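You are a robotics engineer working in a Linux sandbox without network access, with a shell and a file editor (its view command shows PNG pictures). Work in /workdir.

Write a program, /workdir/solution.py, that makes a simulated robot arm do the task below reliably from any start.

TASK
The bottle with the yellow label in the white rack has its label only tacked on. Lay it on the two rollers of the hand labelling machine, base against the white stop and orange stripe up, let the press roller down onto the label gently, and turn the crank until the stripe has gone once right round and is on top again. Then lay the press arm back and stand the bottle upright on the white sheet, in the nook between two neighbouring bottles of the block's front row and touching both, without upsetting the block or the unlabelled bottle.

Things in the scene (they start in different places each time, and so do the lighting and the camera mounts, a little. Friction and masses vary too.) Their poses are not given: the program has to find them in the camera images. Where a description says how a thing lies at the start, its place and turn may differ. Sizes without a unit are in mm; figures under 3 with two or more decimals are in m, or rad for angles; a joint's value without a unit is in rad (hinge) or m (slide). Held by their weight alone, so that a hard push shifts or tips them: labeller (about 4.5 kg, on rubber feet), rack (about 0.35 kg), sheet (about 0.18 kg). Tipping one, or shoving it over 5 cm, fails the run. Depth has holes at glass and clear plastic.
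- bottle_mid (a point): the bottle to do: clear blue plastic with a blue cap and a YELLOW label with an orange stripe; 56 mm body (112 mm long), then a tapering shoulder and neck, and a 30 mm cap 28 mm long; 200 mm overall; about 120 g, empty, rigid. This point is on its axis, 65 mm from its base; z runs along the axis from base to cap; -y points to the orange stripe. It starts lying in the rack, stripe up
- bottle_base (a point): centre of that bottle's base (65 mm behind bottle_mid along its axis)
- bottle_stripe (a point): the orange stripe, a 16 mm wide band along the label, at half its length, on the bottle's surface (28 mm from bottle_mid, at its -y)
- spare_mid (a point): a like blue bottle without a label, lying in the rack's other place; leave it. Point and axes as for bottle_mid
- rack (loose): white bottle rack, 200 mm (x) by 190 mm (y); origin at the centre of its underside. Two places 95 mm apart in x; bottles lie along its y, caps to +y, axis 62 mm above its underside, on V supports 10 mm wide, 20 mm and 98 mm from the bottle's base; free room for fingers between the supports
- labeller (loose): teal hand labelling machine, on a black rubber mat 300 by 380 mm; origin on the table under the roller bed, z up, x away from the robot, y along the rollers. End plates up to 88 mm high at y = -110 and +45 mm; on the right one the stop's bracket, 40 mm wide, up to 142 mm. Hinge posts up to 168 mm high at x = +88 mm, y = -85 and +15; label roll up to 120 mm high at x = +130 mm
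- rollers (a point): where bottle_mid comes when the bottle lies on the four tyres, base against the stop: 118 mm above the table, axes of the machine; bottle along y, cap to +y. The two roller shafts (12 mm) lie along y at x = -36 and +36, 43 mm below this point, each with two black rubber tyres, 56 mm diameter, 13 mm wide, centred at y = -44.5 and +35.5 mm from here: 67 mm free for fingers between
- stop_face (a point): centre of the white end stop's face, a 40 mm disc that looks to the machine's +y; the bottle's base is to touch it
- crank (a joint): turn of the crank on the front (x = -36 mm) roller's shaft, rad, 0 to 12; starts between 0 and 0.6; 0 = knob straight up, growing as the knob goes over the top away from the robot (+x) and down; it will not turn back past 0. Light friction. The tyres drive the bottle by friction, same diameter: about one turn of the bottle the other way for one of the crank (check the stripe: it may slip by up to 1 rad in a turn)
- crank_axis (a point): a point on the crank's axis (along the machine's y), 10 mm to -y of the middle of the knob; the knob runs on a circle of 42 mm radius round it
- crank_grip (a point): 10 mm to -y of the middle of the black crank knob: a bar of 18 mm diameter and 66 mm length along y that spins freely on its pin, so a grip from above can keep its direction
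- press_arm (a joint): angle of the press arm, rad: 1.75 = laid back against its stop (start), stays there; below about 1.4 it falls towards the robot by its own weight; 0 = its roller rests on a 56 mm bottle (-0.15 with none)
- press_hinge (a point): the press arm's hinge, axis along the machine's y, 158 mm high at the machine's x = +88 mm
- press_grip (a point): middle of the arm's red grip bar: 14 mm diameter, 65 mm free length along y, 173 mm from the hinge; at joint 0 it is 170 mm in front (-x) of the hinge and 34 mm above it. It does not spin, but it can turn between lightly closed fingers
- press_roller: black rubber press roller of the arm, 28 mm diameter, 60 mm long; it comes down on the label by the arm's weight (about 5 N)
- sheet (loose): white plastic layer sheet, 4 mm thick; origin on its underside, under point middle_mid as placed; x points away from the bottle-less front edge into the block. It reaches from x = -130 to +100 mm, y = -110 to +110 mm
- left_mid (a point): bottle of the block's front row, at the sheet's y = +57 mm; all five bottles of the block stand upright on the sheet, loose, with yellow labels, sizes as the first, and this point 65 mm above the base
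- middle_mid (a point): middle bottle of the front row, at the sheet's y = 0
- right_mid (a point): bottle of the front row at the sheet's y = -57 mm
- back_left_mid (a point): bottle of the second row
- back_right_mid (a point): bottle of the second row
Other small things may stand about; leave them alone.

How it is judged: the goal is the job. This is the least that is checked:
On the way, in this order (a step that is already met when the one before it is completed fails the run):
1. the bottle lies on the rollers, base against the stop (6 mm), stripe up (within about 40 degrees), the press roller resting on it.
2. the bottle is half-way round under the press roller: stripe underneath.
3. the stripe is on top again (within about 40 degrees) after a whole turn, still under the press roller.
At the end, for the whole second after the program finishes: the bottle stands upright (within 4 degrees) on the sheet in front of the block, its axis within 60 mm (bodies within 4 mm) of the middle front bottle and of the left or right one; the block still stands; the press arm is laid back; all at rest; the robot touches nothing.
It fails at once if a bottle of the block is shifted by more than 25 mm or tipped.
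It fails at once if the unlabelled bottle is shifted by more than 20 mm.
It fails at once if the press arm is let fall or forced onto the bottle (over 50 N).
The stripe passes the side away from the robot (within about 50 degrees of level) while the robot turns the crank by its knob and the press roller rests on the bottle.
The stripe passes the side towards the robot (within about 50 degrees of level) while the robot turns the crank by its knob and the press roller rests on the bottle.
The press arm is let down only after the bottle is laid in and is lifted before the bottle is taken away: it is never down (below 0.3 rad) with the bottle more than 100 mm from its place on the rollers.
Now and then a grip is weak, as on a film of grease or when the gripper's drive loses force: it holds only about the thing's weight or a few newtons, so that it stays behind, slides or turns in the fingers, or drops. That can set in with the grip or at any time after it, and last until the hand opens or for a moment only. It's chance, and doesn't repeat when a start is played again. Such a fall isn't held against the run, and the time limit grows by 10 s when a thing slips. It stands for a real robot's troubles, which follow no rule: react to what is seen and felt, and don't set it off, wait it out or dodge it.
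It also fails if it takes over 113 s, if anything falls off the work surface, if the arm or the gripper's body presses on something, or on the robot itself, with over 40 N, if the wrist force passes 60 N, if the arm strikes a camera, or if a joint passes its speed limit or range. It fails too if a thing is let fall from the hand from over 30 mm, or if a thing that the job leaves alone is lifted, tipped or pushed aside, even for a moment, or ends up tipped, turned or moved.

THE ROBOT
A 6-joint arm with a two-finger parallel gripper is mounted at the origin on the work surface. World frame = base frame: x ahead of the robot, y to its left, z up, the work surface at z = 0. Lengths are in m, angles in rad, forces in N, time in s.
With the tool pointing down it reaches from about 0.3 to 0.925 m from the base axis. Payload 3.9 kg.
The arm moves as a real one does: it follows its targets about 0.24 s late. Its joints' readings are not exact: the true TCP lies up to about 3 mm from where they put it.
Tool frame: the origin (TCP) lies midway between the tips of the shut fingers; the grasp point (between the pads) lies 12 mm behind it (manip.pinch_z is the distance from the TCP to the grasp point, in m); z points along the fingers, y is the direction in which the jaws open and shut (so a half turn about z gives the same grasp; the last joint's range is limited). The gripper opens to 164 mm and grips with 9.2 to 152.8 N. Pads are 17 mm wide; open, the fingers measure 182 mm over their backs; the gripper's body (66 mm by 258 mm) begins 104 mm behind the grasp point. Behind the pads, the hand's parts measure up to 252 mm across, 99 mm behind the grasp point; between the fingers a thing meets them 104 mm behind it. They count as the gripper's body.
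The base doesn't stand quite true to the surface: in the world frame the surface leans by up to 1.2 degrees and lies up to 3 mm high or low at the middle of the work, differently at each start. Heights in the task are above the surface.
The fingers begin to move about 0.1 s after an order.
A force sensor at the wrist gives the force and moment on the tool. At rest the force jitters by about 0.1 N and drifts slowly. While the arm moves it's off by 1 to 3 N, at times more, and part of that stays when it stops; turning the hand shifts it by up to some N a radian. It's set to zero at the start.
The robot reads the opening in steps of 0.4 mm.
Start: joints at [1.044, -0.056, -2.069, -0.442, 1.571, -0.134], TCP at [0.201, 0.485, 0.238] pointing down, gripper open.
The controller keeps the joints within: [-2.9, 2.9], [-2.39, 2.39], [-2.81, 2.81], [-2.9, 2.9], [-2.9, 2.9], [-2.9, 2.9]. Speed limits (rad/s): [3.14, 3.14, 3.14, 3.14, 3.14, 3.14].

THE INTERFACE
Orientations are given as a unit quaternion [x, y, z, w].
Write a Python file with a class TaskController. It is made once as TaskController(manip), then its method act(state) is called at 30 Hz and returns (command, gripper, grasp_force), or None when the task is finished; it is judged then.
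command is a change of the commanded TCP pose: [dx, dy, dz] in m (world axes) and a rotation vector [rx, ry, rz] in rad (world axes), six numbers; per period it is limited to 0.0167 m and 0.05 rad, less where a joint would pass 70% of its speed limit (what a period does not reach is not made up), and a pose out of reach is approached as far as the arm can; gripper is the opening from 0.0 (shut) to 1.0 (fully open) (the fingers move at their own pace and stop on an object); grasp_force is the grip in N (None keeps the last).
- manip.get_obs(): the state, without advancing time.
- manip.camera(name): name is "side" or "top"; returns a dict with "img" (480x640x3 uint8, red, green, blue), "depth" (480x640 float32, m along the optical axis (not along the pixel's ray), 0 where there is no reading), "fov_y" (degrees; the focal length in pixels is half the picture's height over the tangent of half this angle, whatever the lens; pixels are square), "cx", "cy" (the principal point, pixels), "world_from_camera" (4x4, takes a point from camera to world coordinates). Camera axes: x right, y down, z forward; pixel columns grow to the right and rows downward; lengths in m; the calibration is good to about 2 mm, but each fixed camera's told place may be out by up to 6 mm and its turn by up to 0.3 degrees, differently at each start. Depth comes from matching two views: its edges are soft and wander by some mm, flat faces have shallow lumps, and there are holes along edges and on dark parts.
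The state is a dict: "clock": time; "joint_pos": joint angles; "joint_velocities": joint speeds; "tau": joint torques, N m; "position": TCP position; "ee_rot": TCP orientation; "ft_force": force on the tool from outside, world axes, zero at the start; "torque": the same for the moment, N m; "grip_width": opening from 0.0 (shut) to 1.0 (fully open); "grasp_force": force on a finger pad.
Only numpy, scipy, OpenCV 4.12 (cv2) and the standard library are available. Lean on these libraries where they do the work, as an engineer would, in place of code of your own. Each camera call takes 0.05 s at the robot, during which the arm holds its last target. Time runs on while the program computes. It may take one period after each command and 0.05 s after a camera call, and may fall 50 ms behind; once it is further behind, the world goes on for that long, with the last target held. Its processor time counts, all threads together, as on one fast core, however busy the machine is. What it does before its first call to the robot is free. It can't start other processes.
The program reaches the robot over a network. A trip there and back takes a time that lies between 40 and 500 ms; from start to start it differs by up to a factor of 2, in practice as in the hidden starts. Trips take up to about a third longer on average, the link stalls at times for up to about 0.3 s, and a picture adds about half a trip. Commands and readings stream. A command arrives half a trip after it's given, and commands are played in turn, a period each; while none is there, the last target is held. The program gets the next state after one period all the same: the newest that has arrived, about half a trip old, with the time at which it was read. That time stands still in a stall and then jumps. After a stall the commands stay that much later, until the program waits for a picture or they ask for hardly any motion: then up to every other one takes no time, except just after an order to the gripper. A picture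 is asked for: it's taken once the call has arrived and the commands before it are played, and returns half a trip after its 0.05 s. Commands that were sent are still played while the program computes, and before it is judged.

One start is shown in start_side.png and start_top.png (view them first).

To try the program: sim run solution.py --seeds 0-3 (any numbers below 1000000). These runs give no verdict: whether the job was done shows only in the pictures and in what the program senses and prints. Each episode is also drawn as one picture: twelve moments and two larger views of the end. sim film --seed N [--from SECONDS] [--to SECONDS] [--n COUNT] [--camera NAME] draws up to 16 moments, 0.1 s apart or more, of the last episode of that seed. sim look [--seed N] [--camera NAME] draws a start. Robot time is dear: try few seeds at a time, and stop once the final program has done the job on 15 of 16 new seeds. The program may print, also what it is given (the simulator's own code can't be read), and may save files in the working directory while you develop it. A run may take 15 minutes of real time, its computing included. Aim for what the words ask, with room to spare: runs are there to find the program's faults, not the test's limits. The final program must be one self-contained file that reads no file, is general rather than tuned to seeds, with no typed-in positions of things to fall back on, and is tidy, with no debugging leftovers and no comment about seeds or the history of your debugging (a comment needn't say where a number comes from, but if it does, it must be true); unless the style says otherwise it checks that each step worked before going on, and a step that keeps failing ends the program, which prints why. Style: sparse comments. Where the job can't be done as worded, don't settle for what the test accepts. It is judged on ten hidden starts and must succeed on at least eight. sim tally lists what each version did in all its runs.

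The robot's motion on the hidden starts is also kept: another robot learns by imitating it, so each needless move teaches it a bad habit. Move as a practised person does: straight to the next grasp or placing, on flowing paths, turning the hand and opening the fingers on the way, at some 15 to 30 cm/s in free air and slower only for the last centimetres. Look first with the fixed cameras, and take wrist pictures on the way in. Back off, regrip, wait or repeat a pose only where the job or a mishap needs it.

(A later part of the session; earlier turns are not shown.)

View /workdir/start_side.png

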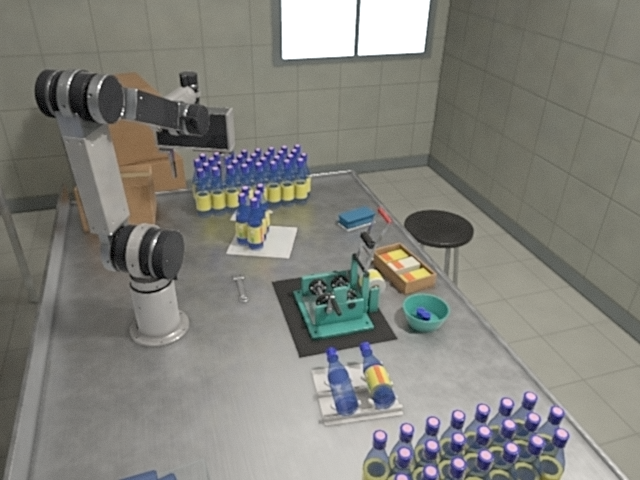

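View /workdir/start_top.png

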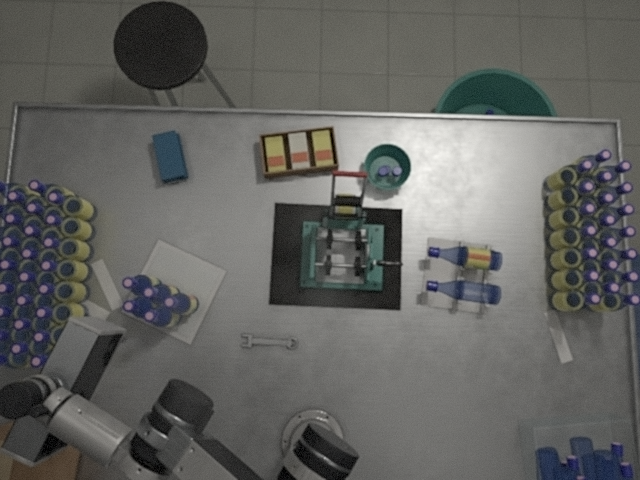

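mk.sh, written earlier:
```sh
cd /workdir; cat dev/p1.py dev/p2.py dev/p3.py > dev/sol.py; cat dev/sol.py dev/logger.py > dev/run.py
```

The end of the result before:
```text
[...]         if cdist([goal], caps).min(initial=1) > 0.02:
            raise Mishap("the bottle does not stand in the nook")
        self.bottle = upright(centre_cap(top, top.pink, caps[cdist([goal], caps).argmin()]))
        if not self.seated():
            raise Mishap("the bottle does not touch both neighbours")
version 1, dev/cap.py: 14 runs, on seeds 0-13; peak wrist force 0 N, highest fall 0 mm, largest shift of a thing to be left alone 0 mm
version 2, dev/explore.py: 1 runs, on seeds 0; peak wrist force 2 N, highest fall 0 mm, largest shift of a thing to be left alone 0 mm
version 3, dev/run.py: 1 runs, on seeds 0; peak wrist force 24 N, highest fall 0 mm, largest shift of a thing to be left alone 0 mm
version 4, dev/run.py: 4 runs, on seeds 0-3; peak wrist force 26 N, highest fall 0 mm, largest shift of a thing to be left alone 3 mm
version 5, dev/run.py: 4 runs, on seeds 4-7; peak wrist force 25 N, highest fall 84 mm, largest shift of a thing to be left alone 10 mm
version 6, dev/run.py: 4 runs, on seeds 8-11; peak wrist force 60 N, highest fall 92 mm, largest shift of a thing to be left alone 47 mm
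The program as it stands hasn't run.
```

```bash
cd /workdir; ls -t data/run_* | head -20; cat dev/plot.py dev/t8.py dev/cal.py; OPENBLAS_NUM_THREADS=1 python3 dev/plot.py 1420301
```

View /workdir/pics/plot.png

```text
data/run_1420301.pkl
data/run_1411773.pkl
data/run_1428718.pkl
data/run_1404124.pkl
data/run_1422967.pkl
data/run_1397034.pkl
data/run_1426878.pkl
data/run_1424571.pkl
data/run_1396532.pkl
data/run_1396493.pkl
data/run_1416331.pkl
from common import *
import sys
def load(k): return pickle.load(open('/workdir/data/run_%s.pkl'%k,'rb'))
def plot(r,t0=0,t1=999,out='pics/plot.png'):
    L=[l for l in r['log'] if t0<=l['clock']<=t1];T=np.array([l['clock'] for l in L]);M=np.linalg.inv(r['machine'])
    H=np.array([(M@l['hand'])[:3,3] for l in L])*1e3
    rows=[('force',np.array([l['ft_force'] for l in L])),('hand',H),('err mm',np.clip(np.array([l['position']-l['target'][:3,3] for l in L])*1e3,-6,6)),('width/pad',np.array([[l['grip_width']*164,l['grasp_force'],l['opening']*1e3] for l in L]).clip(0,90)),('torque',np.array([l['torque'] for l in L]))]
    W=1800;h=260;im=np.full((h*len(rows),W,3),255,'u1');X=lambda t:(50+(t-T[0])/(T[-1]-T[0])*(W-60))
    for i,(n,Y) in enumerate(rows):
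        lo,hi=Y.min(),Y.max()+1e-6;y=lambda v:i*h+h-15-(v-lo)/(hi-lo)*(h-30)
        st=10**np.floor(np.log10((hi-lo)/3));st*=[1,2,5][int((hi-lo)/st>10)+int((hi-lo)/st>20)]
        for v in np.arange(np.ceil(lo/st)*st,hi,st): cv2.line(im,(50,int(y(v))),(W,int(y(v))),(225,)*3);cv2.putText(im,'%g'%round(v,3),(0,int(y(v))+4),0,.4,(0,0,0))
        for t in np.arange(np.ceil(T[0]),T[-1],1 if T[-1]-T[0]<40 else 2): cv2.line(im,(int(X(t)),i*h),(int(X(t)),i*h+h-12),(225,)*3);cv2.putText(im,'%d'%t,(int(X(t))-5,i*h+h-2),0,.35,(0,0,0))
        for k,c in enumerate([(0,0,220),(0,150,0),(220,0,0)]): cv2.polylines(im,[np.c_[X(T),y(Y[:,k])].astype('i4')],False,c,1,cv2.LINE_AA)
        cv2.putText(im,n,(55,i*h+14),0,.55,(0,0,0))
    last=None;j=0
    for l in L:
        s=l['step'].split('/')[-2:]
        if s!=last: last=s;j+=1;cv2.putText(im,'/'.join(s),(int(X(l['clock'])),h+28+j%8*12),0,.33,(90,90,90))
    cv2.imwrite(out,im)
if __name__=='__main__': plot(load(sys.argv[1]),*map(float,sys.argv[2:]))
from plot import *
from sol import HINGE
r=load(sys.argv[1]);M=np.linalg.inv(r['machine'])
for l in r['log'][::2]:
    if any(float(a)<l['clock']<float(b) for a,b in zip(sys.argv[2::2],sys.argv[3::2])):
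        p=(M@l['hand'])[:3,3];d=p-HINGE
        print('%.2f'%l['clock'],(p*1e3).round(1),'r %.1f q %.3f'%(np.hypot(d[0],d[2])*1e3,np.arctan2(d[2],-d[0])-.1974),(M[:3,:3]@l['ft_force']).round(1),l['torque'].round(2),'w %.1f %.1f'%(l['grip_width']*164,l['grasp_force']),l['step'])
from plot import *
from sol import *
import sol
np.set_printoptions(precision=2,legacy='1.25')
for k in sys.argv[1:]:
    r=load(k);P=r['pics'];C={'top':View(P[0][2]),'side':View(P[1][2])};V=list(C.values());pl,b=survey(V)
    G=sol.DEBUG;pl_,b_,c_=G['unpack'](G['x']);print(k,'discs',[(v.project(c_)-uv).ravel().round(1) for v,uv in G['discs']][1],'mat',[(len(m(pl_)),m(pl_).mean().round(2),m(pl_).std().round(2)) for m in G['mats']],'bot',[(len(o(*b_)),o(*b_).std().round(1)) for o in G['outlines']],'sc',[round((v.scale-1)*1e3,1) for v in V])
    A=Arm(V,.0115);names=[]
    for n,i,c,st in P:
        m=len(A.sightings);A.sight([View(c,C[n])],[st['joint_pos']])
        if len(A.sightings)>m: names.append('%s %.0f'%(n,st['clock']))
    A.fit();A.fit();print('  dq',A.x[6:]*1e3,'prior',A.residuals[6:19])
    for n,(q,f) in zip(names,A.sightings): print('    ',n,f(A.hand(q)))
```

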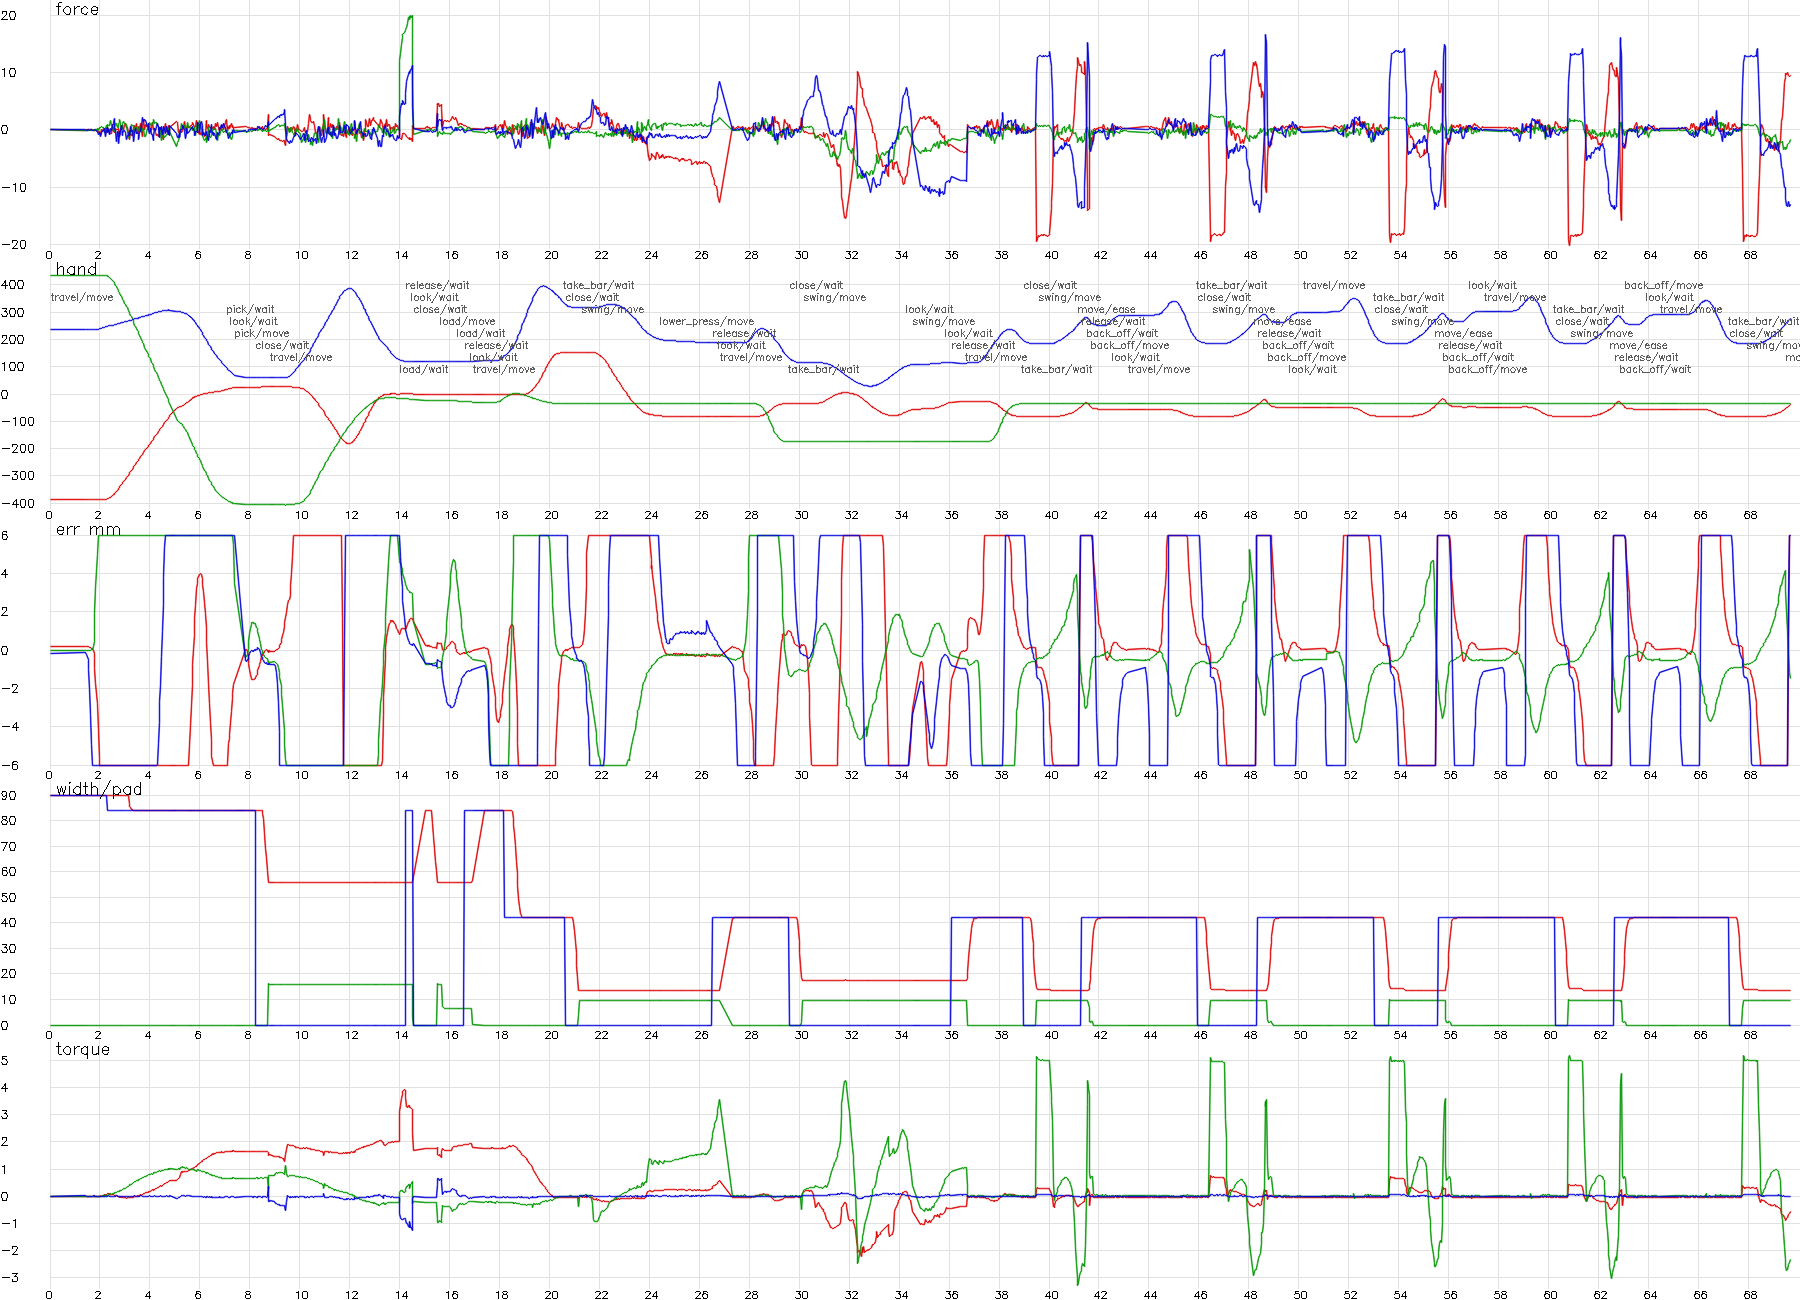

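```bash
cd /workdir; sh dev/mk.sh; OPENBLAS_NUM_THREADS=1 python3 dev/cal.py $(ls -t data/run_* | sed 's/.*run_//;s/.pkl//') 2>&1 | cut -c1-220
```

```bash
cd /workdir; sim film --seed 11 --n 12 2>&1 | tail -3; ls -t *.png pics | head
```

```text
1420301 discs [-0.  -0.1 -0.1 -0.  -0.1 -0.1] mat [(75, -0.15, 0.51), (58, 0.47, 1.31)] bot [(19, 0.4), (16, 0.9)] sc [2.2, -3.0]
  dq [-0.74 -2.23 -9.1  -0.04  0.57 -0.34] prior [ 0.5  -0.12  0.7   1.61  0.42  0.76 -1.17 -0.6   0.26  2.07  0.47 -0.93  0.55]
     side 1 [-0.49 -0.15 -1.17  0.  ]
     top 8 [-1.3  -0.13 -0.55  1.96 -0.6 ]
     top 15 [-0.23  0.27  0.88 -1.04  0.96]
     top 17 [ 0.44  0.21  0.89 -1.39  0.48]
     side 27 [-1.74  0.89 -0.42  1.26 -1.06]
     side 43 [-0.07 -0.58  0.39  0.4  -1.2 ]
     side 50 [-0.23 -0.8   0.26  0.57 -0.66]
     side 58 [-0.03 -1.89  1.11  0.17 -0.99]
     side 65 [-0.83 -1.1   1.05  0.28 -1.36]
1411773 discs [ 0.1  0.1  0.1  0.4 -0.1  0.1] mat [(77, 0.08, 0.92), (64, -0.43, 1.69)] bot [(18, 1.3), (18, 1.1)] sc [-1.7, -1.9]
  dq [-0.65 -0.38 -1.65 -0.44 -0.   -0.57] prior [ 0.47  1.03  2.13  0.41 -1.02  0.06 -2.12 -1.68  0.32  0.24  0.28  0.13  0.85]
     side 1 [ 0.46 -1.21  0.59  0.  ]
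     top 8 [ 1.75 -2.45  3.43 -2.81]
     top 13 [ 0.27 -0.08  0.18 -1.38]
     top 16 [ 0.49 -0.15  0.29 -1.25]
     side 25 [-0.28 -1.07  0.6   0.67  0.06]
     side 40 [-0.54  4.96 -0.02 -0.95 -0.37]
     top 44 [ 2.38 -2.56  0.19  0.63 -0.21]
     top 49 [ 0.75 -0.74  0.  ]
     top 55 [0.55 0.29 0.  ]
1428718 discs [-0.   0.2  0.  -0.1  0.1 -0. ] mat [(75, 0.1, 0.37), (56, -0.26, 1.17)] bot [(18, 1.1), (16, 1.2)] sc [2.2, 0.6]
  dq [-3.64 -1.61 -1.27  0.91  0.59  0.64] prior [ 0.32 -0.6   0.74  1.1  -1.8  -0.02 -0.09 -1.35 -0.85  1.36 -1.94 -0.47 -0.47]
     side 1 [-0.27 -0.14  0.52  0.  ]
     top 8 [-1.35 -0.24  1.14  2.26 -1.51]
     top 14 [ 0.38 -1.08  1.19  1.   -0.63]
     side 23 [-0.5   0.4   0.1   0.24 -0.98]
     side 40 [ 0.08 -2.07  0.55  1.32 -0.29]
     top 44 [-2.91 -0.15  4.29  0.41]
     top 49 [-0.46 -0.81  3.02  0.  ]
     top 54 [-0.19  0.49  0.42  0.  ]
1404124 discs [-0.2  0.1 -0.1  0.1  0.  -0. ] mat [(77, -0.08, 0.63), (60, 0.08, 0.66)] bot [(18, 0.8), (18, 0.7)] sc [0.4, -1.4]
  dq [ 0.23 -2.96 -1.87  0.81 -0.11  0.41] prior [-0.22 -0.66 -0.09  0.19 -0.68 -0.59  0.85 -1.75  0.13  0.56  0.05 -0.46  0.21]
     side 0 [-0.49  0.67  0.  ]
     top 8 [-0.36  0.07  2.08 -0.85]
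     top 14 [-1.6  -0.24  3.16 -0.57]
     side 22 [-0.69 -0.65 -0.05  0.22 -0.29]
     side 37 [ 0.31 -1.32 -0.41 -0.16 -2.17]
     top 41 [ 9.6  -2.59 -1.76  0.49]
     top 47 [-0.66  1.13 -0.1   0.  ]
     top 61 [10.85 -3.08 -1.58  0.  ]
     top 66 [-0.    0.29  0.11  0.  ]
     top 68 [-0.44 -0.21  0.69  0.  ]
     top 69 [0.13 0.14 0.66 0.  ]
     top 71 [10.16 -3.04 -1.5   0.  ]
     top 73 [10.38 -2.78 -1.88  0.  ]
     top 78 [-0.44  0.22  0.36  0.  ]
1422967 discs [-0.1  0.1  0.2  0.  -0.   0.1] mat [(74, 0.04, 0.44), (56, 0.02, 1.06)] bot [(21, 0.4), (19, 1.1)] sc [3.3, -7.2]
  dq [-1.12 -0.32 -2.22  2.6   1.53  0.6 ] prior [-0.28 -0.71  0.72 -0.14 -0.25  0.29 -1.11 -0.89 -1.43  0.59  0.11  0.13  0.43]
     side 0 [ 1.39 -2.22 -0.26  0.  ]
     top 8 [-1.06 -0.06  0.64  2.09 -0.58]
     top 11 [-0.43 -0.78  1.76  1.16 -0.61]
     top 12 [-0.42 -0.7   1.91  0.5  -0.32]
     top 13 [-0.71 -0.76  1.9   1.42 -0.66]
     top 16 [-0.7   0.02  1.35  0.65 -0.4 ]
     top 21 [ 0.2  -1.22 -0.56  2.53 -0.55]
     side 31 [-0.91 -0.49  0.55 -0.07 -0.46]
     side 46 [ 0.75 -2.58  1.07  0.26 -1.59]
     top 50 [-0.54 -0.48  1.98  0.13]
     top 55 [-0.76 -0.62 -0.76]
     top 60 [-1.03 -0.47 -1.  ]
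1397034 discs [-0.  -0.1 -0.1 -0.  -0.  -0. ] mat [(74, 0.05, 0.39), (53, 0.13, 0.9)] bot [(19, 1.7), (19, 0.9)] sc [-3.1, -4.7]
  dq [ 1.42 -7.51 -2.08  1.5   0.79  0.45] prior [-1.75 -0.58  0.57  0.26 -1.31 -0.05  0.32  0.17 -0.19  1.15 -0.34 -0.21  0.3 ]
     side 1 [ 2.03 -3.49 -0.35  0.  ]
     top 7 [-1.63  0.48  0.28  3.45 -1.27]
     top 13 [-1.22 -0.1  -0.17  3.77 -1.6 ]
     side 21 [-0.19 -2.63  0.02  1.29 -0.22]
     side 30 [ 0.19 -1.94  0.38 -0.07 -0.95]
     side 45 [ 0.71 -2.77  0.91 -0.23 -0.35]
     top 49 [-0.22  0.45  1.89  0.54]
     top 55 [-2.36 -0.1   0.  ]
     top 60 [-2.46  0.34  0.  ]
1426878 discs [ 0.1 -0.   0.2 -0.   0.2  0.1] mat [(74, -0.01, 0.56), (60, 0.05, 1.06)] bot [(18, 0.9), (17, 0.6)] sc [2.3, -0.3]
  dq [-0.91 -1.22 -2.86  0.74 -0.76 -0.13] prior [ 0.48  0.2   0.71 -0.04 -0.51  0.47 -1.6  -1.08 -1.32  1.58  0.53 -0.91  0.76]
     side 1 [ 0.15 -1.3  -0.04  0.  ]
     top 8 [-0.37  0.42  0.15 -0.9 ]
     top 13 [ 1.34 -0.89 -0.06 -0.96]
1424571 discs [-0.2  0.4 -0.1  0.2  0.1 -0. ] mat [(75, 0.15, 0.41), (66, -0.32, 1.15)] bot [(18, 1.2), (16, 1.5)] sc [-2.7, -2.4]
  dq [-0.86 -5.22 -3.72 -0.43  2.64  0.91] prior [ 1.07 -0.46  0.65  1.01 -1.99 -0.46 -0.16 -0.05  1.12 -1.11 -0.73 -1.15 -0.59]
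     side 0 [-1.21  0.03  0.73  0.  ]
     top 7 [-0.45  0.63  0.93 -0.16]
     top 13 [ 0.48 -0.16  0.06 -0.35]
     top 15 [ 0.54  0.14 -0.8  -0.27]
     side 23 [ 0.   -0.48 -0.56  0.68 -1.63]
     side 38 [ 0.07 -0.39  0.16 -0.39 -2.17]
     top 42 [ 0.28 -0.26 -0.58 -0.03 -0.3 ]
     top 47 [-0.34 -0.82  0.66  0.  ]
     top 51 [-0.53 -0.35  0.43  0.  ]
1396532 discs [-0.   0.   0.   0.1  0.1 -0.2] mat [(75, 0.03, 0.44), (57, 0.0, 1.07)] bot [(16, 1.3), (19, 1.3)] sc [1.0, -1.1]
  dq [-0.73 -0.46 -1.64  0.73  0.17  0.14] prior [ 0.57 -0.74  0.98  0.04  0.91  0.42  0.2  -0.8  -0.87  0.82 -0.74  0.23 -0.37]
     side 1 [-0.45 -1.31 -0.37  0.  ]
     top 8 [-1.16 -0.36  1.16  1.79 -0.97]
     top 14 [ 0.1  -2.12  0.28  4.11 -1.38]
     side 23 [-0.81 -0.64  0.39 -0.18 -1.38]
     side 39 [-0.28 -0.1  -0.28]
     top 43 [-0.25 -1.    0.47  0.96  1.  ]
     top 48 [-0.23 -0.72  0.  ]
     top 53 [-0.25 -0.04  0.  ]
1396493 discs [-0.  -0.1 -0.1  0.   0.  -0.1] mat [(78, 0.07, 1.12), (60, -0.08, 0.73)] bot [(19, 1.0), (18, 0.4)] sc [-2.2, -0.4]
  dq [-1.64 -1.97 -2.79  0.01 -0.09 -0.72] prior [ 0.32  0.27  0.47  1.07  0.14 -0.42 -0.29 -0.39  0.71  0.26  0.21 -3.02 -0.48]
     side 0 [ 0.13 -0.02 -0.21 -1.19  0.  ]
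     top 8 [ 0.47 -0.14  0.33 -1.39]
     top 14 [ 0.79  0.16 -0.12 -0.96]
     side 23 [-0.32 -0.65  0.45 -0.51 -0.99]
     side 38 [-0.88  0.2  -0.21  0.82 -0.75]
     top 42 [-0.11  0.46 -0.51  0.7 ]
     top 47 [10.13 -4.97 -0.78  0.  ]
     top 52 [ 0.49 -1.36  0.  ]
1416331 discs [ 0.1 -0.1  0.  -0.1  0.2 -0.1] mat [(75, 0.17, 0.57), (58, 0.06, 0.89)] bot [(19, 0.3), (18, 1.2)] sc [-4.7, 2.3]
  dq [-0.11  0.18 -0.17  0.06 -0.04  0.09] prior [-1.07  0.18  1.44  1.28 -0.66 -0.35 -1.31 -0.12 -1.15 -0.27  0.4   0.15  0.76]
     side 0 [-0.56 -0.58 -0.14  0.  ]
```

```text
picture: /workdir/pics/part_4_11.png
start_side.png
start_top.png

pics:
part_4_11.png
plot.png
crops.png
part_3_11.png
film_28_11.png
film_28_10.png
```

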